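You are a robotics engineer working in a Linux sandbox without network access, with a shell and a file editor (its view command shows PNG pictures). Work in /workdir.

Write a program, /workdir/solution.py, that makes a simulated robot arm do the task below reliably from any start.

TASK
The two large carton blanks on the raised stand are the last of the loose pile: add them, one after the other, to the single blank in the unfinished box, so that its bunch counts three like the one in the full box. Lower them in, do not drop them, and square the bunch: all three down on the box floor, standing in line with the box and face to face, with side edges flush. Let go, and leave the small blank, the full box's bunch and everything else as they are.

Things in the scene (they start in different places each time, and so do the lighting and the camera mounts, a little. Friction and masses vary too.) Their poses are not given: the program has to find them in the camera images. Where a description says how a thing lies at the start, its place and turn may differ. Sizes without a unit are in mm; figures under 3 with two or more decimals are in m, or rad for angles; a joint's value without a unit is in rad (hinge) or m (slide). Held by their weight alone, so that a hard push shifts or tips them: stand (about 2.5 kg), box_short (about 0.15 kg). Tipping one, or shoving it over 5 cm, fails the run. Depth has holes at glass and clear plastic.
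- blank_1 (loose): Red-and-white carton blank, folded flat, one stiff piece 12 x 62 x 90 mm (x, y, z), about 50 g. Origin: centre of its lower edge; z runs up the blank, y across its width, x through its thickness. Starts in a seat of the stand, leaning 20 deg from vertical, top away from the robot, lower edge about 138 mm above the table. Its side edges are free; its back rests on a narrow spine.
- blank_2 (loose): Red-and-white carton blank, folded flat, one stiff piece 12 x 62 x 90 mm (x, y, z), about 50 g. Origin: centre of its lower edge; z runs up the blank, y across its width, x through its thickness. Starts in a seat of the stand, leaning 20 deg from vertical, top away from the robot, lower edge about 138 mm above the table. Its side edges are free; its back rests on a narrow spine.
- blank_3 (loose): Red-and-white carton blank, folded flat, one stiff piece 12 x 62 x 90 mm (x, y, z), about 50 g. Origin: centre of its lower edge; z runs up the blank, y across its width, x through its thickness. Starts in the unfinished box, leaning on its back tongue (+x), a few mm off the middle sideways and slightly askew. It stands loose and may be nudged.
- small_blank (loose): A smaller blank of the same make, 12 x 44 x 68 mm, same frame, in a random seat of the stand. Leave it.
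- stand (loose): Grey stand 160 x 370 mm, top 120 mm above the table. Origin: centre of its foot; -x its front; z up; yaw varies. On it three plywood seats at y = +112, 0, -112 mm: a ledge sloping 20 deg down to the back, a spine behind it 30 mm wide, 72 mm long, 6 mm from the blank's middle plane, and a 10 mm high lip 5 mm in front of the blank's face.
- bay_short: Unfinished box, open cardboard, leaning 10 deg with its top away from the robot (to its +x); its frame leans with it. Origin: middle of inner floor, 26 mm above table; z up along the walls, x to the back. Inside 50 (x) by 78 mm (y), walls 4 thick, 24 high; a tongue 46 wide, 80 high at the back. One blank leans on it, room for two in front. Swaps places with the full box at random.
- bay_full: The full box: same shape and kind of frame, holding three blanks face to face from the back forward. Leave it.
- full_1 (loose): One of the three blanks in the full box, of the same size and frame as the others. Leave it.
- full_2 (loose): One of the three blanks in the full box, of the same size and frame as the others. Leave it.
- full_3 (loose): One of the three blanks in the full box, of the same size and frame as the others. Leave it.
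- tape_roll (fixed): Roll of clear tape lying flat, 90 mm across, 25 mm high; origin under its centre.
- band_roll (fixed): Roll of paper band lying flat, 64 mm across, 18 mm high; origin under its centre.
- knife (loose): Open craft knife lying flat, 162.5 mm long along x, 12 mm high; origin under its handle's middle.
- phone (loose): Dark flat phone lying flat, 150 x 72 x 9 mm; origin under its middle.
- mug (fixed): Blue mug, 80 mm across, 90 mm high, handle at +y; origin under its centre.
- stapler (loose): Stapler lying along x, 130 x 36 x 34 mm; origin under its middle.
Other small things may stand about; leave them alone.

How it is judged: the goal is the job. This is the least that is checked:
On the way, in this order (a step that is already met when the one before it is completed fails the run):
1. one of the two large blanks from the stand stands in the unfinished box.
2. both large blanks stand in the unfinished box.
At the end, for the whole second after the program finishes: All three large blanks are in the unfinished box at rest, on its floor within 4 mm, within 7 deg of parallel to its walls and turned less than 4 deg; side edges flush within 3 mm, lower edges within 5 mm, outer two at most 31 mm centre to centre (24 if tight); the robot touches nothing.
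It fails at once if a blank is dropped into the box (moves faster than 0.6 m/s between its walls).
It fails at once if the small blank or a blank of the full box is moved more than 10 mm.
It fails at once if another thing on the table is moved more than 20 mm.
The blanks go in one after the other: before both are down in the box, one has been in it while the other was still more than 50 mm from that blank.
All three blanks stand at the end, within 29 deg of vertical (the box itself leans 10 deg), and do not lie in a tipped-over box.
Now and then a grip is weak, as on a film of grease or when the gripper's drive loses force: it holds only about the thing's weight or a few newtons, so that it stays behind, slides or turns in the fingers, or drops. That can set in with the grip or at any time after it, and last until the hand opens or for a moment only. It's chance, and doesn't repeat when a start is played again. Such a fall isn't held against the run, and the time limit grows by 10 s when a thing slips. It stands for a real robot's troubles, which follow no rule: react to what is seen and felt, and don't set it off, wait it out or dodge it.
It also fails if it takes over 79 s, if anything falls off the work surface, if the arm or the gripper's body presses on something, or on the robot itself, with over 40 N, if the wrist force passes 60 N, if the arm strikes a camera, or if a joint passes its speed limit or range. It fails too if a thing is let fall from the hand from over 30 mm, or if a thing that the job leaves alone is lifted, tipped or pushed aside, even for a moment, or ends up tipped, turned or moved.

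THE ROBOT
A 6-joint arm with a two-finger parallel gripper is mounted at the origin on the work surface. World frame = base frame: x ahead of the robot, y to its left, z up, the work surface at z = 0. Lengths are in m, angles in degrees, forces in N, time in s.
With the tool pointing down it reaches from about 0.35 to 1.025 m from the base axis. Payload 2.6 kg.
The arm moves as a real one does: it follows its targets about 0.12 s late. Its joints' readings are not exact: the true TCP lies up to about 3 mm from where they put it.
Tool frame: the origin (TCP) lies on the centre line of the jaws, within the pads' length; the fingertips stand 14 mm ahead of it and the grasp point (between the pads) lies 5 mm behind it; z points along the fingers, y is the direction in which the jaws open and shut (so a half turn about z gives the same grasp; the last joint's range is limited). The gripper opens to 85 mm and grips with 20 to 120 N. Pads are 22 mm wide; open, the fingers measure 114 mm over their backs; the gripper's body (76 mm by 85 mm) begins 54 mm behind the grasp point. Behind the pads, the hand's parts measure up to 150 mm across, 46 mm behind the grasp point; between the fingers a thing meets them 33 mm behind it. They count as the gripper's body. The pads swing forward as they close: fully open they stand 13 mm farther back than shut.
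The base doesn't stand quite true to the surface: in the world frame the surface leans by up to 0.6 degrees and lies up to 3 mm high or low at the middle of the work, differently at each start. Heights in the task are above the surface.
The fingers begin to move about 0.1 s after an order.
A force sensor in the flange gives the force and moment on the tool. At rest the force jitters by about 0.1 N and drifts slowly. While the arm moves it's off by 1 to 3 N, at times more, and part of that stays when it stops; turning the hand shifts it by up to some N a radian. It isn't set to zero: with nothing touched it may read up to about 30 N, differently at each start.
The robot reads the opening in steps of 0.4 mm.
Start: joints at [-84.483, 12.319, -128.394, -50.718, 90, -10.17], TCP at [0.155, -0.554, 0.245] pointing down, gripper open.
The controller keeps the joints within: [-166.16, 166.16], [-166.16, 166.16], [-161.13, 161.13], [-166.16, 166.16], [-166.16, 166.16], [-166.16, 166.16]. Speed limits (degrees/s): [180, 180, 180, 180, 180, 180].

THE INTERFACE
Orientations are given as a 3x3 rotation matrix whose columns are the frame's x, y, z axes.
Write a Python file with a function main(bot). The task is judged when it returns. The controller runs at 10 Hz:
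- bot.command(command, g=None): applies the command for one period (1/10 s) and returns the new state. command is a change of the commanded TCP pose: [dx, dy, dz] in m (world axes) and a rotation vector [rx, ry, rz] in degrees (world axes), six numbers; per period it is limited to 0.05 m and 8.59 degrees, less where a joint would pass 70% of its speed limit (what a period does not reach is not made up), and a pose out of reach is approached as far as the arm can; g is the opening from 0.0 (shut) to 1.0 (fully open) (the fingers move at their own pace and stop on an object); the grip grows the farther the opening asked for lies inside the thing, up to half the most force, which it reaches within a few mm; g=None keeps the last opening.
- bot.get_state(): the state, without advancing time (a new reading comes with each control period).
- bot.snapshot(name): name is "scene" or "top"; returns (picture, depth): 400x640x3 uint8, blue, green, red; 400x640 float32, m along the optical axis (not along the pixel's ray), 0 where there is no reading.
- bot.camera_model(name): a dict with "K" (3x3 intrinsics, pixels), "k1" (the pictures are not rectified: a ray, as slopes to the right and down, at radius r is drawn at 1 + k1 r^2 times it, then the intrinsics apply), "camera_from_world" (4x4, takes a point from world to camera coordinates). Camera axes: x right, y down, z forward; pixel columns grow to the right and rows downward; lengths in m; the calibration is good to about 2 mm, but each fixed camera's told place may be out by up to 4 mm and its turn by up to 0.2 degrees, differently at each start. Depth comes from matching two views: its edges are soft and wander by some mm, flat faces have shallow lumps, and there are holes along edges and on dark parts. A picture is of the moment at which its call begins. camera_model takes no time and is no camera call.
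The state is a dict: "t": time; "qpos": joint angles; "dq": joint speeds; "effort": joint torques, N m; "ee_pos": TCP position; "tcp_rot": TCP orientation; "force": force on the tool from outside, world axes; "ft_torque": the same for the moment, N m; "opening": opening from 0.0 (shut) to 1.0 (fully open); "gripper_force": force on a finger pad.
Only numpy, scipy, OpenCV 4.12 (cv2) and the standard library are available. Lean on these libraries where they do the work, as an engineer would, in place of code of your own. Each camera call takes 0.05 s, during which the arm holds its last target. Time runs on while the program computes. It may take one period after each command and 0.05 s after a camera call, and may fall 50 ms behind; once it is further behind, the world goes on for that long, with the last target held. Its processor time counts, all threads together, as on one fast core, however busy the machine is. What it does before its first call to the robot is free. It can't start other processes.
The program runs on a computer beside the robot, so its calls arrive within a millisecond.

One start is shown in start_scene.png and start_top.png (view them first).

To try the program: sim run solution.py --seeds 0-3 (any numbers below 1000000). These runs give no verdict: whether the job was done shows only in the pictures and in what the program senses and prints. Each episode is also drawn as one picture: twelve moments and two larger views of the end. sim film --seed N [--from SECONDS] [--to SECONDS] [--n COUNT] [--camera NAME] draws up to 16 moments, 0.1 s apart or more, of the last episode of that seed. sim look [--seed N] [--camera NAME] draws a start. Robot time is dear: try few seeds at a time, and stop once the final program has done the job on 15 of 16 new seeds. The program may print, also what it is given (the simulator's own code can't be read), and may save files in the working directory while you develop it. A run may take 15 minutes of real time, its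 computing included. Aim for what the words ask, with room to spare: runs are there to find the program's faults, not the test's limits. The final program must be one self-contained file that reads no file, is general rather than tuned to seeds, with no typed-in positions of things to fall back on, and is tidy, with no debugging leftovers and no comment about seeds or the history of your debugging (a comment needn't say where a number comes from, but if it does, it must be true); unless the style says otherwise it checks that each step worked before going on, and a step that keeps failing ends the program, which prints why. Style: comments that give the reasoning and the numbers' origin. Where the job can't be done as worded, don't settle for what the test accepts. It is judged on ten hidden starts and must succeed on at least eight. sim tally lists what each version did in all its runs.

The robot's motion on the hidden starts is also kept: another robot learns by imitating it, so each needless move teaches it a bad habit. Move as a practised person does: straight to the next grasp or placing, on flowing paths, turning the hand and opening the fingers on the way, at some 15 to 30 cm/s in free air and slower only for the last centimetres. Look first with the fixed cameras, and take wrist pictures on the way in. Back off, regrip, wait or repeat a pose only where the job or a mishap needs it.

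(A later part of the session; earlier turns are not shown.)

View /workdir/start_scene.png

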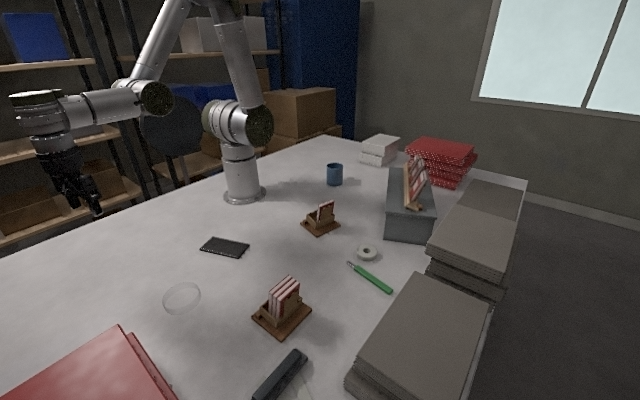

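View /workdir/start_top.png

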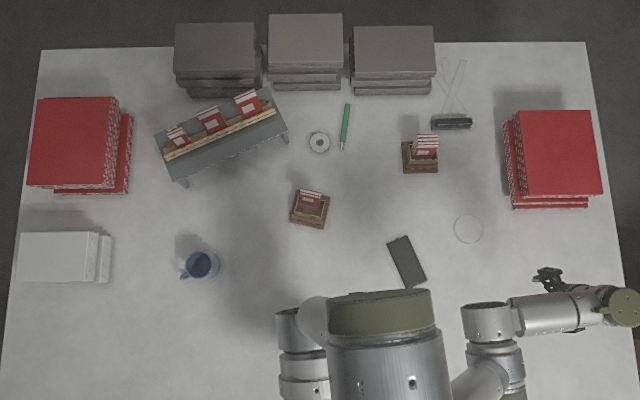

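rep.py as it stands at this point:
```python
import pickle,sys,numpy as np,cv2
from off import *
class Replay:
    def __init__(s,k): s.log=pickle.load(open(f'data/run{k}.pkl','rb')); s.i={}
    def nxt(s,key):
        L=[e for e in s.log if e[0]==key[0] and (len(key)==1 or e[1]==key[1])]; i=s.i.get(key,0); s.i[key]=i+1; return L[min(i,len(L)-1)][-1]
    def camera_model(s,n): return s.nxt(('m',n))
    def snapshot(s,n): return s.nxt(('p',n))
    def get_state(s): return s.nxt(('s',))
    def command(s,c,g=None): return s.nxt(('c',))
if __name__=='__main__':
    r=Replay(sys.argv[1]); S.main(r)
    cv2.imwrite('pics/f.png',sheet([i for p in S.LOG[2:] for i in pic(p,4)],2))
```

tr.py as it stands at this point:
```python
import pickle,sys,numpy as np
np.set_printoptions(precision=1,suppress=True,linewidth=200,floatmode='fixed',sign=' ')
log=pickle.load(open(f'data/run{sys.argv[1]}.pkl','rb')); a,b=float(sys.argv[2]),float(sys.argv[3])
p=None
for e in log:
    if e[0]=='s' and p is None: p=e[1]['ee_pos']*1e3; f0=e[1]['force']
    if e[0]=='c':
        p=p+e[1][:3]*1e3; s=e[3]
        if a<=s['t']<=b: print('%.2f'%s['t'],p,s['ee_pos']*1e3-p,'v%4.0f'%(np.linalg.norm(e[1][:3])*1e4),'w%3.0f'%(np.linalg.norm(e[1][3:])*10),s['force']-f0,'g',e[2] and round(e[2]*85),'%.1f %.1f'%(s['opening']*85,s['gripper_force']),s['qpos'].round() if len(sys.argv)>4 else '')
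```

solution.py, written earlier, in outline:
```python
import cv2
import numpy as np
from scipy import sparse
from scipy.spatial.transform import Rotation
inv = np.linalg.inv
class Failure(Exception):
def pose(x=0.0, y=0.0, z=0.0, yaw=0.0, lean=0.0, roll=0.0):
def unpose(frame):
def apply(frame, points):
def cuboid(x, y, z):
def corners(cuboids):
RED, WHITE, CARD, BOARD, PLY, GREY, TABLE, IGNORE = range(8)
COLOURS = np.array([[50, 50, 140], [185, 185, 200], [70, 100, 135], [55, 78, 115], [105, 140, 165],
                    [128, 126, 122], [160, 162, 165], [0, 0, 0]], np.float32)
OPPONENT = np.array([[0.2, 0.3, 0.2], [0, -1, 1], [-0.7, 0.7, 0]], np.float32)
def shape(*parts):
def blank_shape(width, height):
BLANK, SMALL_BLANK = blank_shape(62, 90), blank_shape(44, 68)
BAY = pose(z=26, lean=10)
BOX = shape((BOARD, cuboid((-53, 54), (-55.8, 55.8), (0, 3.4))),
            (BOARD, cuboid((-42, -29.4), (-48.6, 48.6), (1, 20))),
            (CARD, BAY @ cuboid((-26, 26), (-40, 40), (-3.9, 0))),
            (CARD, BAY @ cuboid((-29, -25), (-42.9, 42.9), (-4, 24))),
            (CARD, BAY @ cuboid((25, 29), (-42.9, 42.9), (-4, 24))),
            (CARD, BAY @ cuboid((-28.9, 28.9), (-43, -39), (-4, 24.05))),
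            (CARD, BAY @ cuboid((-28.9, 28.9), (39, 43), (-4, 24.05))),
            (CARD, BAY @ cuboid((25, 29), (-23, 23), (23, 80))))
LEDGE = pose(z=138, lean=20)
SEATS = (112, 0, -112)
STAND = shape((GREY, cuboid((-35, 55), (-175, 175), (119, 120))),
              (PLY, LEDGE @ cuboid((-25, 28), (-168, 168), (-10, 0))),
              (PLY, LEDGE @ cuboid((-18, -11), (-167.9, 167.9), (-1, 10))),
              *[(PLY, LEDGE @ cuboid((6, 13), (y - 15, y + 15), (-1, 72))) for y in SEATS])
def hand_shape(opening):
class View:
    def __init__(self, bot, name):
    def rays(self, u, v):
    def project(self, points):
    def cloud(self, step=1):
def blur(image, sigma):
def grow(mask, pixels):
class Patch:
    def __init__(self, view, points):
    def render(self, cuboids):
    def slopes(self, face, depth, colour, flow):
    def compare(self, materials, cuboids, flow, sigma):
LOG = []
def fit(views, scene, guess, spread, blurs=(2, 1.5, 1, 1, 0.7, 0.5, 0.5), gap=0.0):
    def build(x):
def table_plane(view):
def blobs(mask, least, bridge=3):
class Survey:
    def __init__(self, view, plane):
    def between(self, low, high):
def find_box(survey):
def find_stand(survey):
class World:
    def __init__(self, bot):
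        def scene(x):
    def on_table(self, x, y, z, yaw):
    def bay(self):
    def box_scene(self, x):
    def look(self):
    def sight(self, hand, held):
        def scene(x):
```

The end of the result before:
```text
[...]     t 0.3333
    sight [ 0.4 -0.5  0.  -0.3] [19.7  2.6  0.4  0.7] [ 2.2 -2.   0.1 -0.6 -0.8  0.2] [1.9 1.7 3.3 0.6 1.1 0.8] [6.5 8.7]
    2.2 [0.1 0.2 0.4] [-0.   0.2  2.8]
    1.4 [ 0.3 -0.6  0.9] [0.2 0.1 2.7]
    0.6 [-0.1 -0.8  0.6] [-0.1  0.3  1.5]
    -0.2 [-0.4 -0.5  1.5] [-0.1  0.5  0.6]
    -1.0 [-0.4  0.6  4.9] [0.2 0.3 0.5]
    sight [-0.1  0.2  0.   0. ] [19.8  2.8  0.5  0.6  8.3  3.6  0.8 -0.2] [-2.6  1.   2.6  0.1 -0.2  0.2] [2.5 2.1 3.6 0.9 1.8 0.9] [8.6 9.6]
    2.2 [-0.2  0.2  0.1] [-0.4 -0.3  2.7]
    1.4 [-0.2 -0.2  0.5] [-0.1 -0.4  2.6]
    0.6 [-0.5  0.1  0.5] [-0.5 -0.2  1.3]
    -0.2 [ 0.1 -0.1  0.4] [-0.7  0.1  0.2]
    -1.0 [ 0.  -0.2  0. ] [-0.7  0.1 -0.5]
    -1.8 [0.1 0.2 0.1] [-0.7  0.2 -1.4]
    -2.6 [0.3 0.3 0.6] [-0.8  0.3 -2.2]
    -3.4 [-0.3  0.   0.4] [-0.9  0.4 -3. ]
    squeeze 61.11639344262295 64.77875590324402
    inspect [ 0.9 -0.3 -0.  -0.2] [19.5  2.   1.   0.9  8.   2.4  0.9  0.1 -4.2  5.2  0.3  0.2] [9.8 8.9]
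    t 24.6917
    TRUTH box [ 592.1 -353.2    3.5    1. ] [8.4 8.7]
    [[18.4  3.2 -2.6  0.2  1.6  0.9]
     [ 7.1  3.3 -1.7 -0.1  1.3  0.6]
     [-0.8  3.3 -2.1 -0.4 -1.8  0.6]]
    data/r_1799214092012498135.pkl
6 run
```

```bash
cd /workdir; cat > rep2.py <<'E'
from rep import *
import io,contextlib
ims=[]
of=S.fit; rec=[]
def f(views,scene,g,s,**k):
    r=of(views,scene,g,s,**k); rec.append((scene(r[0]),S.LOG[-1],[v.place.copy() for v in views])); return r
S.fit=f
for k in range(7):
    rec.clear()
    with contextlib.redirect_stdout(io.StringIO()):
        r=Replay(k)
        if k==0: pass
        S.main(r)
    for j in(0,2,3):
        sc,p,pl=rec[j]; p=p[1]; p.view.place=pl[1]
        cub=np.concatenate([fr@s[1] for s,fr in sc]+[sc[0][1]@S.cuboid((-300,300),(-300,300),(-10,0))[None]]); face,d=p.render(cub); body=np.concatenate([[i]*len(s[1]) for i,(s,_) in enumerate(sc)]+[[len(sc),99]])[face[1::3,1::3]//3]
        d=d[1::3,1::3]; res=p.depth-d; fc=face[1::3,1::3]
        def m(mask,e):
            mk=cv2.erode(mask.astype(np.uint8),np.ones((2*e+1,)*2))>0; mk&=p.depth>0
            return '%5.1f(%3d,%.1f)'%(np.median(res[mk]/d[mk]*800) ,mk.sum(),res[mk].std()) if mk.sum() else '-'
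        print(k,j,'table',m(body==len(sc),3),'box',m(body<len(sc)-(2 if j else 0),3),'tongue',m(fc==21,2),'held',m(body==len(sc)-2,2),m(body==len(sc)-2,3),m(body==len(sc)-2,4))
        if j==2 and k:
            ims+=[np.hstack([pic([p],4)[0],cv2.resize(cv2.applyColorMap(np.clip(res*10+128,0,255).astype(np.uint8),cv2.COLORMAP_TURBO),None,fx=4,fy=4,interpolation=0)])]
cv2.imwrite('pics/f.png',sheet(ims,2))
E
python rep2.py; python tr.py 1 16.5 22.6; python tr.py 4 7.5 10
```

View /workdir/pics/f.png

```text
0 0 table  -4.8(1471,3.8) box  -8.9(573,8.0) tongue -10.0( 38,1.7) held -11.1(508,7.6) -11.5(350,8.3) -11.4(214,9.0)
0 2 table  -3.9(1604,3.8) box  -9.1(568,7.9) tongue  -9.6( 36,1.5) held  -4.9(255,3.6)  -5.1(176,2.9)  -4.4(109,2.7)
0 3 table  -4.3(1614,3.5) box  -7.9(622,7.7) tongue -13.0( 36,2.3) held  -4.5(250,2.8)  -4.3(171,2.4)  -3.6(104,2.3)
1 0 table  -1.2(1920,30.4) box  -0.6(689,8.0) tongue   2.1( 30,1.7) held  -5.0(608,7.2)  -6.7(427,7.7)  -8.7(270,8.2)
1 2 table  -1.5(2047,44.0) box  -2.5(689,7.9) tongue  -2.1( 32,1.9) held   6.2(275,7.5)   5.9(184,3.8)   5.5(105,3.4)
1 3 table  -1.9(2055,49.2) box  -0.6(728,8.7) tongue  -1.5( 30,2.2) held   3.9(281,4.7)   4.0(189,2.7)   3.8(110,2.5)
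2 0 table   5.2(1936,7.2) box   9.4(855,7.2) tongue  12.0( 87,1.8) held   5.9(731,7.2)   6.5(549,7.5)   6.9(383,7.6)
2 2 table   5.9(2252,4.2) box  10.1(859,7.2) tongue  12.9( 87,2.1) held   8.8(543,6.3)   8.6(446,4.3)   8.8(346,4.0)
2 3 table   5.6(2461,4.8) box  10.7(923,7.1) tongue  13.3( 90,1.5) held   5.1(506,10.0)   4.9(418,4.4)   4.3(327,3.0)
3 0 table   4.2(1458,4.5) box   1.7(623,7.4) tongue   1.3( 70,2.2) held   0.2(556,7.5)   0.5(406,7.8)   1.7(273,8.2)
3 2 table   4.5(1531,4.2) box   2.3(617,7.7) tongue   2.6( 72,2.3) held   1.5(351,2.0)   1.3(268,1.9)   1.3(191,1.9)
3 3 table   4.4(1559,4.5) box   2.7(682,7.4) tongue   1.2( 65,2.9) held  -0.3(356,2.8)  -0.5(275,2.8)  -0.6(201,2.8)
4 0 table  -3.4(1553,47.5) box   3.2(476,12.7) tongue   1.8(  5,1.3) held  -2.3(420,12.0)  -5.8(267,13.1) -11.7(144,14.0)
4 2 table  -3.0(1671,47.6) box   1.7(471,11.4) tongue   1.1(  6,2.3) held   3.4(138,1.8)   3.3( 71,1.7)   3.0( 17,1.3)
4 3 table  -2.8(1580,51.9) box   1.8(505,10.6) tongue  -5.2(  5,0.9) held   1.5(134,2.7)   1.3( 68,2.1)   2.3( 16,1.5)
5 0 table   0.4(2319,1.9) box  -5.2(1276,5.9) tongue  -5.2( 83,1.6) held  -7.5(1074,4.8)  -7.7(848,5.1)  -8.1(641,5.3)
5 2 table   0.3(2421,3.2) box  -4.0(1264,5.9) tongue  -1.8( 80,1.6) held   2.5(534,1.7)   2.5(425,1.4)   2.5(325,1.4)
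5 3 table   0.4(2590,6.9) box  -2.7(1377,5.2) tongue  -2.3( 86,2.0) held  -1.0(538,2.0)  -1.1(427,1.8)  -1.0(326,1.8)
6 0 table   2.3(2981,2.7) box  -3.8(1418,7.8) tongue  -6.4( 51,2.0) held  -6.5(1177,5.3)  -6.8(927,5.6)  -7.3(699,6.0)
6 2 table   1.7(3005,18.6) box  -3.4(1413,7.5) tongue  -5.2( 51,1.8) held   0.4(451,2.2)   0.4(334,2.0)   0.3(230,1.9)
6 3 table   1.7(3228,17.6) box  -2.9(1476,6.1) tongue  -4.6( 50,2.1) held 336.5(370,32.4) 344.0(270,25.0) 349.2(176,20.0)
16.59 [ 548.4 -111.4  244.1] [  0.6  10.6  37.0] v 278 w  4 [ 1.0  3.8  0.1] g None 60.8 65.0 
16.69 [ 548.6 -113.0  219.9] [  1.4   4.0  35.0] v 243 w  1 [ 2.5  2.9 -0.4] g None 60.8 65.0 
16.79 [ 548.6 -113.0  202.5] [  1.1   1.6  26.9] v 174 w  0 [ 1.4  4.1 -1.4] g None 60.8 65.0 
16.89 [ 548.6 -113.0  192.1] [  0.8   1.4  18.5] v 104 w  0 [ 2.2  3.9 -1.3] g None 60.8 65.0 
16.99 [ 548.6 -113.0  188.6] [  0.8   1.4  10.5] v  35 w  0 [ 1.5  4.0 -0.9] g None 60.8 65.0 
17.09 [ 548.6 -113.0  188.6] [ 1.0  1.0  6.2] v   0 w  0 [ 1.6  4.2 -1.1] g None 60.8 65.0 
17.19 [ 548.6 -113.0  188.6] [ 1.3  0.1  6.0] v   0 w  0 [ 1.6  5.0 -0.8] g None 60.8 65.0 
17.56 [ 548.6 -113.0  188.6] [ 0.4 -1.4  4.9] v   0 w  0 [ 1.4  4.2 -0.6] g None 60.8 65.0 
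17.66 [ 548.1 -112.7  185.2] [ 1.1 -1.9  8.2] v  34 w  2 [ 1.3  4.2 -0.3] g None 60.8 65.0 
17.76 [ 546.7 -111.8  175.2] [ 2.7 -2.9 15.6] v 102 w  6 [ 1.6  4.4  0.7] g None 60.8 65.0 
17.86 [ 544.6 -110.5  160.9] [ 3.7 -3.6 21.0] v 146 w  8 [ 2.7  4.3  1.0] g None 60.8 65.0 
17.96 [ 542.5 -109.2  146.4] [ 3.5 -3.6 21.4] v 146 w  8 [ 1.6  4.5 -0.9] g None 60.8 65.0 
18.06 [ 540.5 -108.3  133.3] [ 2.8 -3.1 19.4] v 133 w  5 [ 2.1  4.7 -0.4] g None 60.8 65.0 
18.16 [ 538.9 -107.8  122.4] [ 2.2 -2.6 16.7] v 111 w  2 [ 1.2  4.2 -0.3] g None 60.8 65.0 
18.26 [ 537.5 -107.7  112.9] [ 1.8 -2.2 14.8] v  96 w  0 [ 2.2  4.3 -0.1] g None 60.8 65.0 
18.36 [ 537.1 -107.7  105.5] [ 1.1 -2.1 12.6] v  74 w  0 [ 1.4  4.2 -0.3] g None 60.8 65.0 
18.46 [ 537.2 -107.7  100.1] [ 0.5 -2.0 10.4] v  54 w  0 [ 1.2  3.7 -0.3] g None 60.8 65.0 
18.56 [ 537.4 -107.7   95.2] [ 0.4 -1.8  9.9] v  50 w  0 [ 1.0  3.8 -0.4] g None 60.8 65.0 
18.66 [ 537.5 -107.8   92.0] [ 0.2 -1.8  8.2] v  32 w  0 [ 1.1  3.9 -0.0] g None 60.8 65.0 
18.76 [ 537.5 -107.8   92.0] [ 0.0 -1.8  4.8] v   0 w  0 [ 1.1  3.8 -0.3] g None 60.8 65.0 
18.86 [ 537.5 -107.8   92.0] [ 0.4 -1.7  4.6] v   0 w  0 [ 1.0  3.8  0.1] g None 60.8 65.3 
18.96 [ 537.3 -107.7   91.2] [ 0.6 -1.8  5.5] v   8 w  0 [ 1.1  3.7 -0.3] g None 60.8 65.2 
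19.06 [ 537.2 -107.7   90.4] [ 0.8 -1.8  6.0] v   8 w  0 [ 0.9  4.0  1.5] g None 60.8 65.1 
19.16 [ 537.0 -107.7   89.6] [ 1.2 -1.8  6.6] v   8 w  0 [-1.2  5.0  8.0] g None 60.8 65.7 
19.26 [ 537.0 -107.7   89.6] [ 1.6 -2.0  6.5] v   0 w  0 [-1.6  5.3 12.2] g 78 60.8 66.2 
19.36 [ 537.0 -107.7   89.6] [ 0.4 -1.6  4.7] v   0 w  0 [ 1.4  4.3 -0.2] g 78 73.2 0.0 
19.46 [ 537.0 -107.7   89.6] [ 0.4 -1.6  4.8] v   0 w  0 [ 1.8  3.7  0.2] g 78 77.8 0.0 
19.56 [ 537.0 -107.7   89.6] [ 0.6 -1.6  4.9] v   0 w  0 [ 1.6  3.8  0.4] g 78 78.2 0.0 
19.66 [ 537.0 -107.7   89.6] [ 0.4 -1.6  4.7] v   0 w  0 [ 1.1  3.8  0.3] g 78 78.2 0.0 
19.76 [ 538.9 -107.9   88.8] [-1.5 -1.3  5.4] v  20 w  8 [ 1.8  3.8  1.6] g None 78.2 0.0 
19.86 [ 543.3 -108.3   87.0] [-8.3  0.3  1.9] v  48 w 18 [ 0.7  4.1 -0.7] g None 78.2 0.0 
19.96 [ 547.9 -108.8   85.0] [-9.3 -0.4  1.0] v  50 w 19 [ 1.2  4.5  0.4] g None 78.2 0.0 
20.06 [ 552.5 -109.3   83.1] [-9.0 -0.8  1.3] v  50 w 19 [ 0.1  4.4  0.3] g None 78.2 0.0 
20.16 [ 557.0 -109.7   81.2] [-9.0 -0.8  1.2] v  50 w 19 [ 1.4  4.6  0.4] g None 78.2 0.0 
20.26 [ 561.4 -110.2   79.3] [-9.1 -0.8  1.0] v  48 w 18 [ 2.1  4.4 -0.5] g None 78.2 0.0 
20.36 [ 563.3 -110.4   78.5] [-6.4 -1.2  0.2] v  20 w  8 [ 1.7  4.4 -0.7] g None 78.2 0.0 
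20.46 [ 563.3 -110.4   78.5] [-3.8 -1.7 -0.1] v   0 w  0 [ 2.7  3.8 -0.9] g None 78.2 0.0 
20.56 [ 563.3 -110.4   78.5] [-3.3 -1.6  0.1] v   0 w  0 [ 1.7  3.5 -0.8] g 60 78.2 0.0 
20.66 [ 563.3 -110.4   78.5] [-1.9 -2.1  2.1] v   0 w  0 [ 1.5  2.2  0.6] g 60 65.4 0.5 
20.76 [ 563.3 -110.4   78.5] [-1.3 -1.2  2.8] v   0 w  0 [ 1.6  4.6  0.3] g 60 61.1 65.3 
20.86 [ 563.3 -110.4   78.5] [-1.0 -1.0  3.2] v   0 w  0 [ 1.5  3.7 -2.9] g 60 61.1 65.3 
20.96 [ 563.3 -110.4   78.5] [-0.6 -1.1  3.7] v   0 w  0 [ 1.5  4.1 -2.8] g 60 61.1 65.3 
21.06 [ 563.3 -110.4   78.5] [-0.2 -1.2  4.1] v   0 w  0 [ 1.5  3.9 -2.3] g 60 61.1 65.3 
21.16 [ 563.3 -110.4   78.5] [-0.0 -1.3  4.3] v   0 w  0 [ 1.6  3.8 -2.7] g 60 61.1 65.3 
21.26 [ 563.3 -110.4   78.5] [ 0.1 -1.3  4.4] v   0 w  0 [ 1.8  4.0 -2.7] g 78 61.1 65.3 
21.36 [ 563.3 -110.4   78.5] [ 0.7 -1.5  5.0] v   0 w  0 [ 1.9  3.9 -0.5] g 78 73.9 0.0 
21.46 [ 563.3 -110.4   78.5] [ 0.6 -1.5  4.9] v   0 w  0 [ 1.5  4.1 -0.4] g 78 77.8 0.0 
21.56 [ 563.3 -110.4   78.5] [ 0.7 -1.5  5.0] v   0 w  0 [ 1.9  4.0 -0.3] g 78 78.2 0.0 
21.66 [ 563.9 -110.5   81.5] [-0.1 -1.4  2.0] v  30 w  0 [ 1.9  4.1 -0.7] g None 78.2 0.0 
21.76 [ 565.6 -110.7   90.1] [-1.9 -1.1 -4.3] v  88 w  0 [ 2.1  4.1 -1.0] g None 78.2 0.0 
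21.86 [ 568.4 -111.0  104.7] [ -3.4  -0.9 -10.9] v 148 w  0 [ 1.4  4.0 -0.7] g None 78.2 0.0 
21.96 [ 571.9 -111.5  122.7] [ -3.9  -0.9 -14.9] v 183 w  0 [ 1.6  4.4 -1.5] g None 78.2 0.0 
22.06 [ 575.4 -111.9  140.7] [ -3.7  -1.0 -15.2] v 183 w  0 [ 2.6  3.7 -0.7] g None 78.2 0.0 
22.16 [ 578.2 -112.3  155.2] [ -2.6  -1.2 -11.3] v 148 w  0 [ 2.3  4.4 -0.5] g None 78.2 0.0 
22.26 [ 579.9 -112.5  163.8] [-1.1 -1.5 -4.5] v  88 w  0 [ 2.9  4.5  0.2] g None 78.2 0.0 
22.36 [ 580.5 -112.6  166.8] [ 0.3 -1.7  2.2] v  30 w  0 [ 1.8  3.8  0.3] g None 78.2 0.0 
22.46 [ 580.5 -112.6  166.8] [ 0.4 -1.7  5.1] v   0 w  0 [ 2.1  3.7 -0.3] g None 78.2 0.0 
22.56 [ 580.5 -112.6  166.8] [-0.3 -1.4  4.4] v   0 w  0 [ 2.1  3.9 -0.4] g None 78.2 0.0 
7.55 [ 507.6    9.5  188.9] [ 1.3 -4.2  7.0] v  30 w  1 [ 4.0 -0.8 -0.2] g None 60.4 64.9 
7.65 [ 506.0   10.6  180.3] [ 2.8 -5.3 13.1] v  89 w  2 [ 3.9 -0.4  0.2] g None 60.4 64.9 
7.75 [ 503.5   12.3  167.2] [ 3.8 -6.8 18.1] v 135 w  3 [ 4.5 -0.9 -0.0] g None 60.4 64.9 
7.85 [ 501.1   14.1  153.7] [ 3.6 -8.1 18.6] v 138 w  4 [ 4.3 -1.3 -0.2] g None 60.4 64.9 
7.95 [ 498.7   15.6  140.7] [ 3.3 -8.2 17.9] v 133 w  3 [ 3.8  0.5 -0.8] g None 60.4 64.9 
8.05 [ 496.8   16.5  129.5] [ 2.9 -7.7 16.0] v 114 w  2 [ 4.3 -1.2 -0.6] g None 60.4 64.9 
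8.15 [ 495.3   16.7  120.0] [ 2.4 -7.0 13.9] v  96 w  0 [ 4.0 -1.5 -0.4] g None 60.4 64.9 
8.25 [ 494.2   16.9  111.7] [ 1.9 -6.9 12.4] v  84 w  0 [ 4.2 -0.8  0.1] g None 60.4 64.9 
8.35 [ 494.0   17.1  105.4] [ 1.0 -6.9 10.2] v  63 w  0 [ 4.0 -0.5 -1.0] g None 60.4 64.9 
8.45 [ 494.1   17.4  100.5] [ 0.5 -6.9  8.4] v  48 w  0 [ 3.3 -1.0 -1.0] g None 60.4 64.9 
8.55 [ 494.3   17.7   95.9] [ 0.6 -6.1  8.4] v  46 w  0 [ 3.9 -1.1 -1.0] g None 60.4 64.9 
8.65 [ 494.4   17.9   93.1] [ 0.6 -5.2  7.0] v  28 w  0 [ 4.3 -1.3 -0.9] g None 60.4 64.9 
8.75 [ 494.4   17.9   93.1] [ 2.5 -5.0  6.3] v   0 w  0 [ 1.2 -1.0 16.5] g None 60.8 66.9 
8.85 [ 494.4   17.9   93.1] [ 2.9 -5.0  6.2] v   0 w  0 [ 1.1 -1.7 16.6] g None 60.8 66.8 
8.95 [ 494.2   17.8   92.3] [ 3.1 -4.9  7.0] v   8 w  0 [ 0.9 -1.7 16.1] g None 60.8 66.8 
9.05 [ 494.1   17.8   91.6] [ 3.8 -4.9  7.6] v   8 w  0 [ 0.3 -0.8 19.1] g None 60.8 66.9 
9.15 [ 493.9   17.8   90.8] [ 4.5 -4.9  8.2] v   8 w  0 [-0.1  0.4 23.9] g None 60.8 67.4 
9.25 [ 493.9   17.8   90.8] [ 4.9 -4.9  8.1] v   0 w  0 [-0.2  0.4 27.3] g 78 60.8 67.7 
9.35 [ 493.9   17.8   90.8] [ 1.2 -4.5  4.3] v   0 w  0 [ 2.8 -1.0 -0.4] g 78 73.2 0.0 
9.45 [ 493.9   17.8   90.8] [ 1.4 -4.4  4.5] v   0 w  0 [ 4.1 -1.1  0.1] g 78 77.8 0.0 
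9.55 [ 493.9   17.8   90.8] [ 1.8 -4.4  4.8] v   0 w  0 [ 4.6 -1.0  0.7] g 78 78.2 0.0 
9.65 [ 493.9   17.8   90.8] [ 1.3 -4.4  4.3] v   0 w  0 [ 4.3 -1.4  0.0] g 78 78.2 0.0 
9.75 [ 494.2   17.8   94.2] [ 0.3 -4.3  0.3] v  34 w  0 [ 4.5 -1.1  0.6] g 85 78.2 0.0 
9.85 [ 495.1   17.8  104.3] [ -3.5  -3.9 -10.3] v 102 w  0 [ 3.6 -1.6 -1.8] g 85 84.9 0.0 
9.95 [ 496.5   17.8  121.2] [ -6.0  -3.4 -18.3] v 169 w  0 [ 3.8 -1.8 -1.1] g 85 84.9 0.0
```

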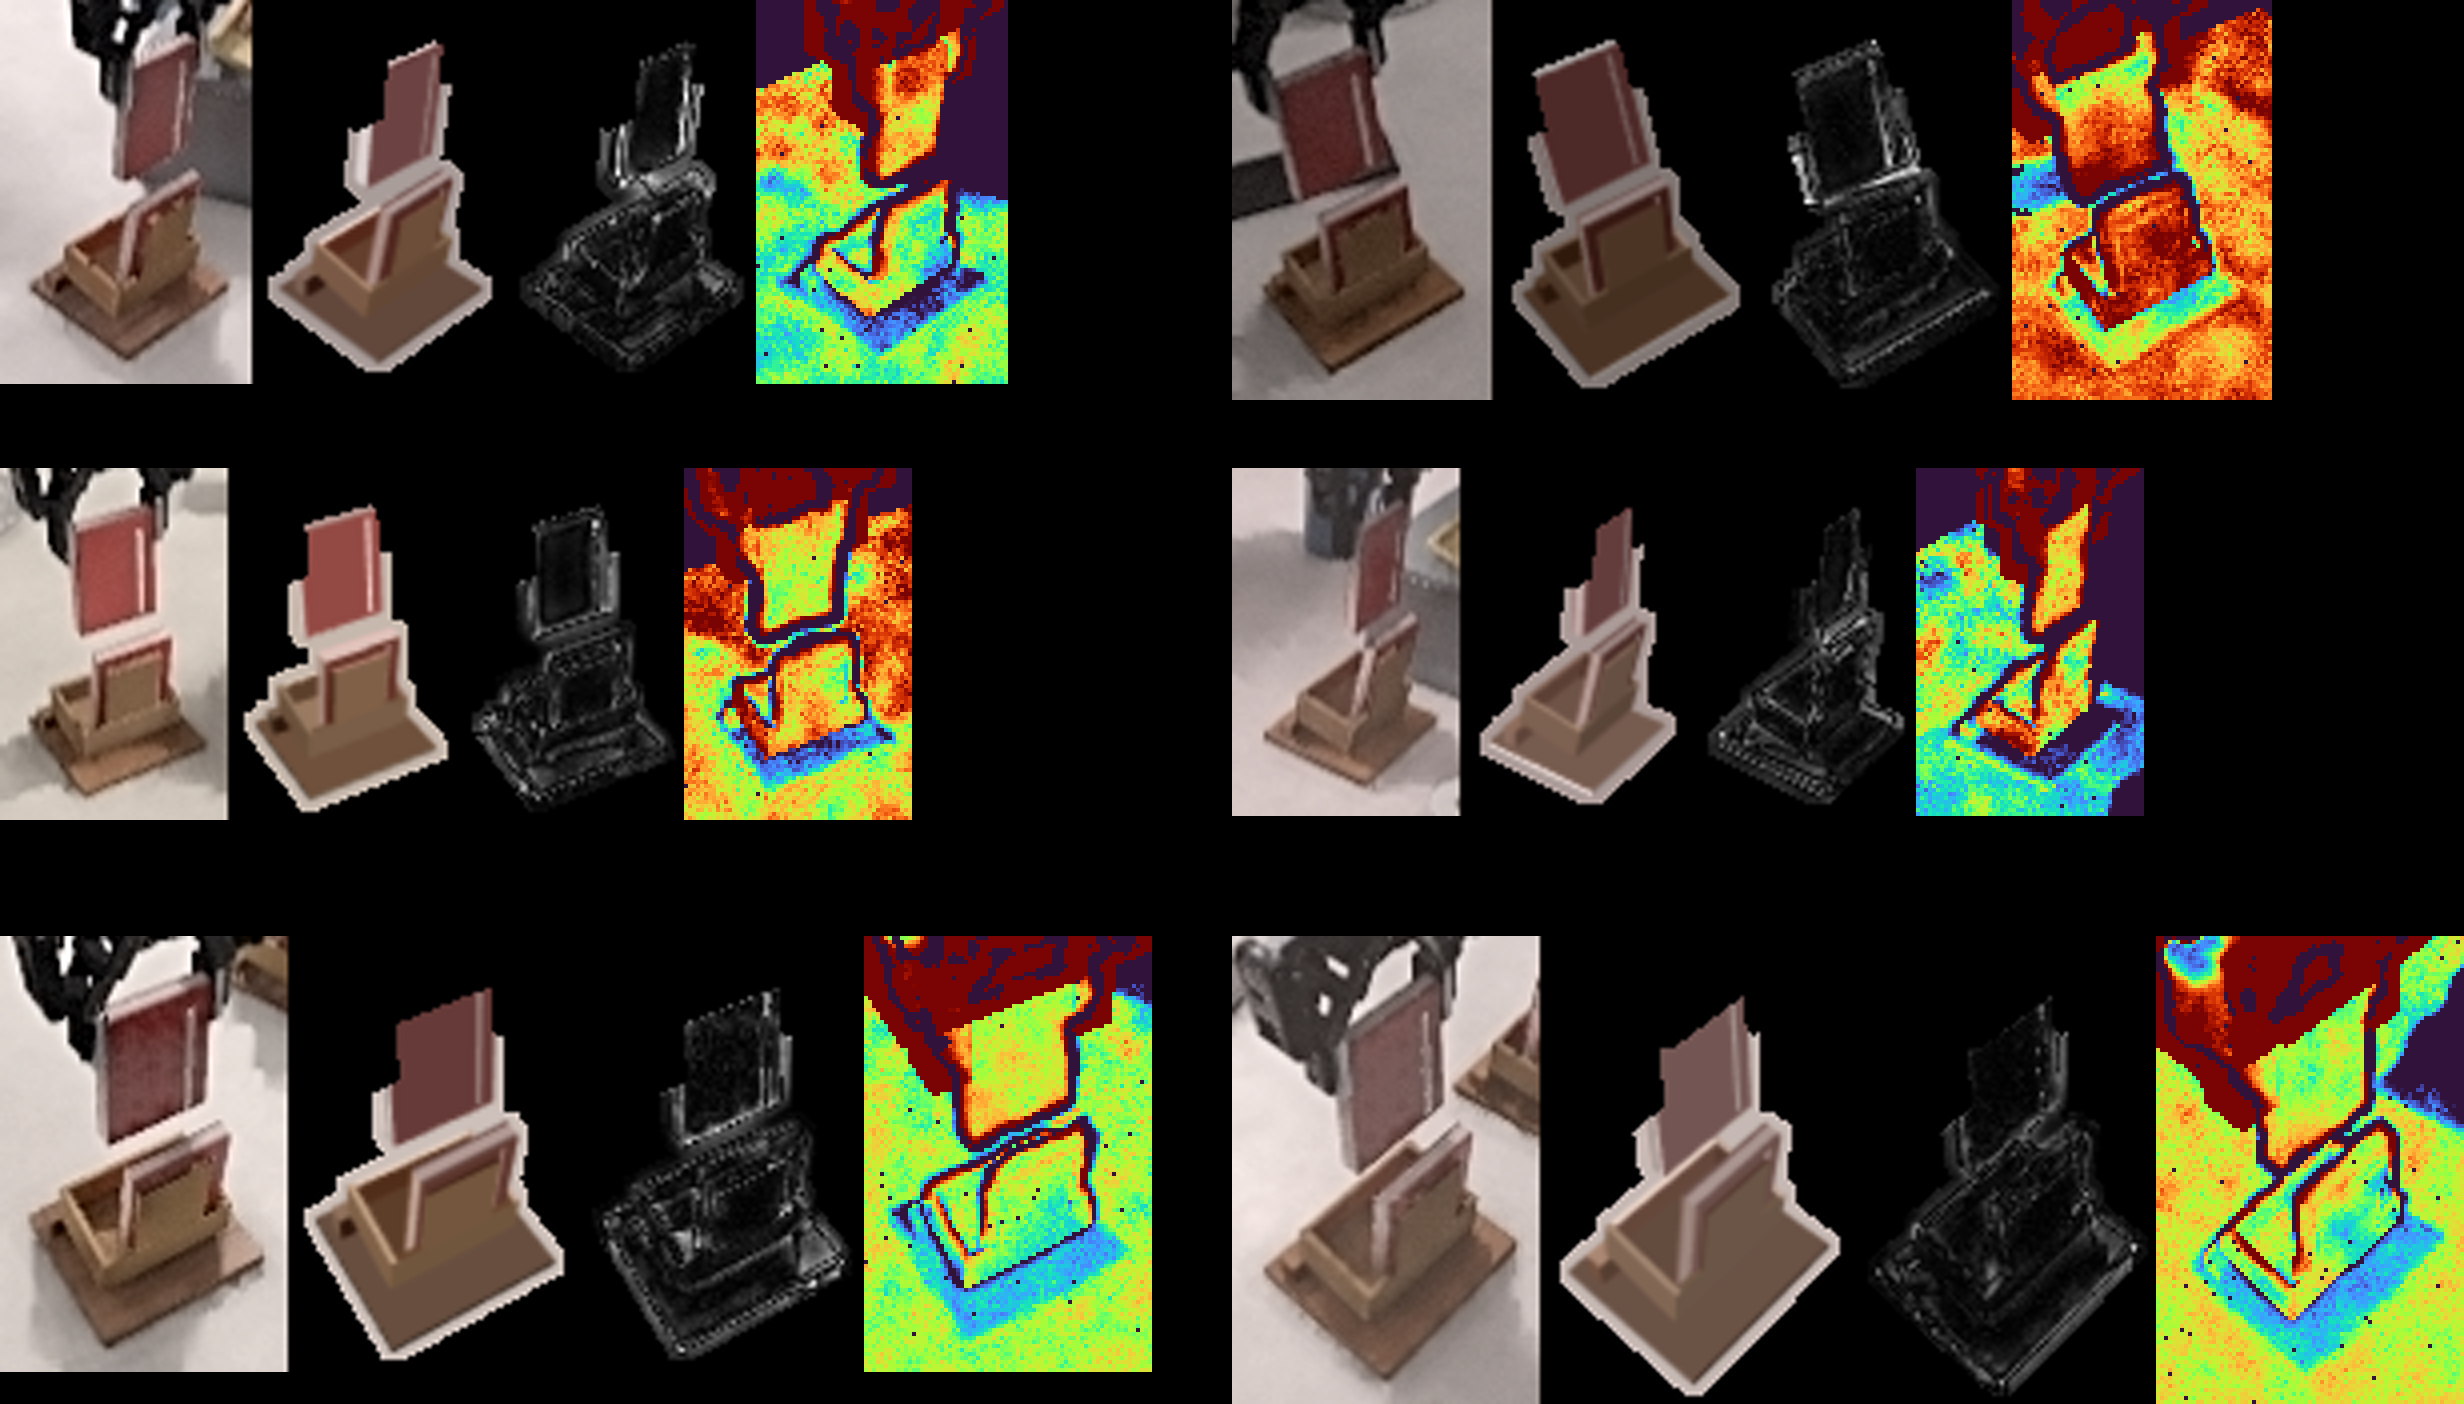

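```bash
cd /workdir; cat > gr.py <<'E'
import pickle,sys,numpy as np
for k in sys.argv[1:]:
    log=pickle.load(open(f'data/run{k}.pkl','rb')); last=None; out=[]; g=None
    for e in log:
        if e[0]=='c':
            s=e[3]; g=e[2] if e[2] is not None else g; cur=(s['opening']*85,s['gripper_force'])
            if last is None or abs(cur[0]-last[0])>.5 or abs(cur[1]-last[1])>4:
                if cur[0]<66: out.append('%.1f:[%.0f] %.1f/%.0f'%(s['t'],g*85,*cur))
                last=cur
    print(k,'  '.join(out))
E
python gr.py 0 1 2 3 4 5 6; sim film --seed 6 --from 15 --to 19.5 --n 12
```

```text
0 5.7:[54] 60.8/65  15.3:[54] 60.8/65  22.2:[60] 65.4/1  22.3:[60] 61.1/65  22.5:[60] 61.1/48  22.6:[60] 61.5/19
1 5.0:[54] 60.8/65  13.9:[54] 60.8/65  20.7:[60] 65.4/0  20.8:[60] 61.1/65
2 5.0:[54] 60.4/65  15.5:[54] 60.4/65  22.7:[60] 65.4/0  22.8:[60] 61.1/60
3 4.5:[54] 60.8/65  13.0:[54] 60.8/65  19.6:[60] 65.4/0  19.7:[60] 61.1/65
4 4.8:[54] 60.8/65  13.1:[54] 60.8/65  19.5:[60] 65.4/0  19.6:[60] 61.1/65  19.8:[60] 61.5/32  19.9:[60] 61.5/19
5 5.4:[54] 60.8/65  16.4:[54] 60.8/65  24.3:[60] 65.4/0  24.4:[60] 61.1/65
6 4.8:[54] 60.8/65  15.1:[54] 60.8/65  15.4:[54] 61.5/6  15.8:[54] 61.5/2  15.9:[54] 54.7/0  16.0:[54] 54.0/0  22.8:[60] 65.4/0  22.9:[60] 61.1/65
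picture: /workdir/pics/part_0_6.png
```

View /workdir/pics/part_0_6.png

```bash
cd /workdir; python tr.py 6 14.8 16.4; python tr.py 4 19.2 20.4; ls pics
```

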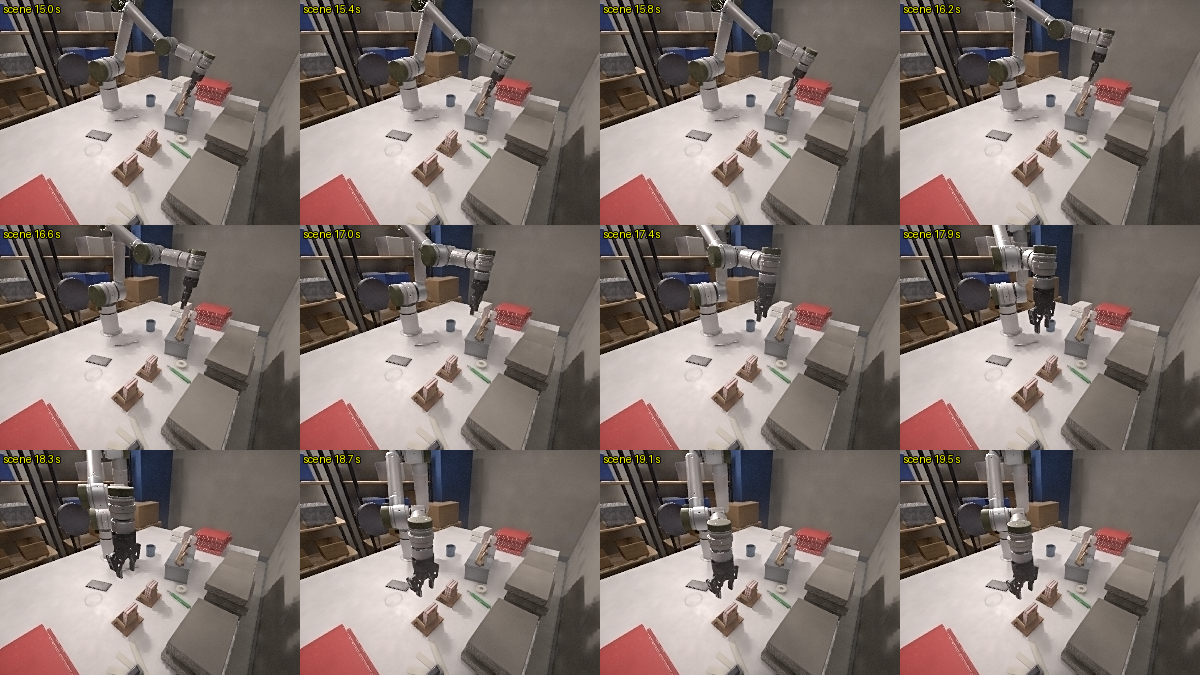

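```text
14.81 [ 578.4  224.2  202.9] [ 0.2 -2.0  1.8] v   0 w  0 [-4.9 -2.2  0.6] g None 84.9 0.0 
14.91 [ 578.4  224.2  202.9] [ 0.8 -1.7  1.8] v   0 w  0 [-5.0 -1.5  1.2] g 54 84.9 0.0 
15.01 [ 578.4  224.2  202.9] [ 1.0 -1.6  1.9] v   0 w  0 [-4.9 -1.8  0.9] g 54 72.8 0.0 
15.11 [ 578.4  224.2  202.9] [ 1.3 -1.5  2.5] v   0 w  0 [-6.1 -1.8  1.5] g 54 60.8 65.0 
15.21 [ 578.4  224.2  202.9] [ 1.1 -1.2  2.2] v   0 w  0 [-4.2 -2.2  5.3] g 54 60.8 65.2 
15.31 [ 578.4  224.2  202.9] [ 1.1 -1.1  2.2] v   0 w  0 [-3.7 -2.1  3.5] g 54 60.8 65.4 
15.41 [ 578.4  224.2  202.9] [ 0.7 -0.9  1.6] v   0 w  0 [-3.7 -1.3  2.2] g 54 61.5 6.5 
15.51 [ 579.6  224.6  206.1] [-1.2 -1.4 -2.6] v  34 w  0 [-5.0 -2.1  0.3] g None 61.8 3.5 
15.61 [ 583.0  225.6  215.7] [ -5.1  -2.4 -11.7] v 102 w  0 [-5.1 -2.0  0.5] g None 61.8 3.4 
15.71 [ 587.8  227.0  230.2] [ -8.5  -3.4 -21.3] v 153 w  1 [-6.0 -1.6 -1.6] g None 61.8 2.8 
15.81 [ 591.4  228.1  250.1] [ -5.2  -2.6 -25.0] v 203 w 12 [-3.6 -2.5  0.5] g None 61.5 1.8 
15.91 [ 591.8  227.6  275.2] [ -1.4  -0.9 -29.8] v 251 w 30 [-3.5 -1.8 -0.8] g None 54.7 0.0 
16.01 [ 591.8  221.0  296.2] [  0.2   7.0 -23.8] v 220 w 27 [-5.0 -1.2  2.0] g None 54.0 0.0 
16.11 [ 592.0  208.2  310.0] [  0.2  15.5 -14.3] v 188 w 19 [-5.5 -0.9  3.1] g None 54.0 0.0 
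16.21 [ 592.2  188.5  318.1] [-0.5 23.4 -7.6] v 213 w 14 [-5.4 -1.6  1.8] g None 54.0 0.0 
16.31 [ 592.4  161.7  320.0] [-0.6 31.6 -0.6] v 268 w  9 [-5.6 -1.5  0.3] g None 54.0 0.0 
19.29 [ 503.4   18.1   80.9] [-4.2 -3.2 -0.4] v   0 w  0 [ 4.9 -1.1 -0.9] g None 78.2 0.0 
19.39 [ 503.4   18.1   80.9] [-2.7 -3.4  0.7] v   0 w  0 [ 3.9 -0.8  0.3] g 60 78.2 0.0 
19.49 [ 503.4   18.1   80.9] [-1.7 -3.7  1.9] v   0 w  0 [ 4.0 -2.5  0.1] g 60 65.4 0.0 
19.59 [ 503.4   18.1   80.9] [-0.9 -3.7  2.7] v   0 w  0 [ 4.1 -0.0 -1.9] g 60 61.1 65.1 
19.69 [ 503.4   18.1   80.9] [-0.6 -3.9  3.0] v   0 w  0 [ 3.7 -1.1 -1.2] g 60 61.1 65.1 
19.79 [ 503.4   18.1   80.9] [-0.3 -4.0  3.3] v   0 w  0 [ 3.4 -0.7 -1.1] g 60 61.5 31.7 
19.89 [ 503.4   18.1   80.9] [-0.0 -4.0  3.5] v   0 w  0 [ 3.4 -0.5 -0.9] g 60 61.5 19.1 
19.99 [ 503.4   18.1   80.9] [ 0.1 -4.0  3.6] v   0 w  0 [ 3.6 -0.7 -1.2] g 60 61.5 18.9 
20.09 [ 503.4   18.1   80.9] [ 0.2 -4.0  3.7] v   0 w  0 [ 3.4 -0.8 -1.4] g 78 61.5 18.9 
20.19 [ 503.4   18.1   80.9] [ 0.6 -4.1  3.9] v   0 w  0 [ 3.8 -0.5 -0.1] g 78 74.3 0.0 
20.29 [ 503.4   18.1   80.9] [ 0.6 -4.1  3.9] v   0 w  0 [ 3.9 -0.5 -0.4] g 78 77.8 0.0 
20.39 [ 503.4   18.1   80.9] [ 0.6 -4.1  3.9] v   0 w  0 [ 3.8 -0.6 -0.1] g 78 78.2 0.0 
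all_scene.png
all_top.png
f.png
film_13_0.png
film_19_1.png
film_19_2.png
film_19_3.png
film_19_4.png
film_19_5.png
film_19_6.png
h.png
h_scene.png
h_top.png
look_2.png
part_0_6.png
z1.png
z2.png
z3.png
```

```bash
cd /workdir; cat > kin.py <<'E'
import pickle,numpy as np,itertools
from scipy.optimize import least_squares
from solution import pose
st=[e[3] for k in range(7) for e in pickle.load(open(f'data/run{k}.pkl','rb')) if e[0]=='c'][::12]
def fk(q,p,s5,s6,o6):
    return pose(yaw=q[0])@pose(p[6],0,p[0],lean=q[1])@pose(0,0,p[1],lean=-q[2])@pose(0,p[3],p[2],lean=q[3])@pose(0,0,p[4],lean=-90)@pose(roll=s5*(q[4]-90))@pose(0,0,-p[5],yaw=s6*q[5]+o6)
for s5,s6,o6 in itertools.product((1,-1),(1,-1),(0,90,180,270)):
    e=np.mean([np.abs(fk(s['qpos'],[0]*7,s5,s6,o6)[:3,:3]-s['tcp_rot']@np.diag([1,-1,-1])).max() for s in st])
    if e<.1:
        r=least_squares(lambda p:np.concatenate([fk(s['qpos'],p,s5,s6,o6)[:3,3]-s['ee_pos']*1e3 for s in st]),[200,600,500,0,200,300,0])
        print(s5,s6,o6,e,r.x.round(1),np.abs(r.fun).max())
E
python kin.py
sed -i 's/^S=np.array.*/S=np.array([-51,51,53,8,-42,-30,48,20,4,2.5,73,86.4,-11,24,26.5,56.3])/' ident2.py; python ident2.py | grep px0
```

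```text
1 -1 0 4.485225317097208e-13 [325.2 443.9 374.  101.5 234.4 224.1  -0. ] 5.690026227966882e-11
-1 -1 0 0.08112908469181626 [253.3 438.9 362.7  87.2 221.5 156.2  11.5] 51.06141220495465
{'px0': -52.9, 'px1': 53.6, 'phw': 55.6, 'pth': 3.9, 'bx0': -42.5, 'bx1': -29.5, 'bhw': 48.5, 'btop': 20.7, 'floor': 3.7, 'skin': 2.5, 'band0': 73.0, 'band1': 86.5, 'ly0': -10.9, 'ly1': 24.1, 'lz0': 26.6, 'lz1': 56.4} [0.8 0.8 0.6 1.8 1.8 1.2 0.8 1.3 1.5 1.3 0.6 0.2 0.3 0.5 0.6 0.3]
{'px0': -53.0, 'px1': 53.9, 'phw': 55.8, 'pth': 3.5, 'bx0': -42.5, 'bx1': -29.1, 'bhw': 49.0, 'btop': 21.1, 'floor': 3.5, 'skin': 2.5, 'band0': 73.0, 'band1': 86.5, 'ly0': -10.8, 'ly1': 24.3, 'lz0': 26.5, 'lz1': 56.6} [0.7 0.7 0.5 1.6 1.4 1.1 0.8 1.2 1.4 1.3 0.6 0.3 0.3 0.6 0.6 0.2]
{'px0': -53.0, 'px1': 53.9, 'phw': 55.8, 'pth': 3.4, 'bx0': -42.2, 'bx1': -29.0, 'bhw': 49.3, 'btop': 21.3, 'floor': 3.4, 'skin': 2.5, 'band0': 73.0, 'band1': 86.6, 'ly0': -10.8, 'ly1': 24.4, 'lz0': 26.4, 'lz1': 56.7} [0.7 0.7 0.5 1.5 1.3 1.  0.8 1.1 1.4 1.3 0.6 0.2 0.4 0.5 0.6 0.2]
```

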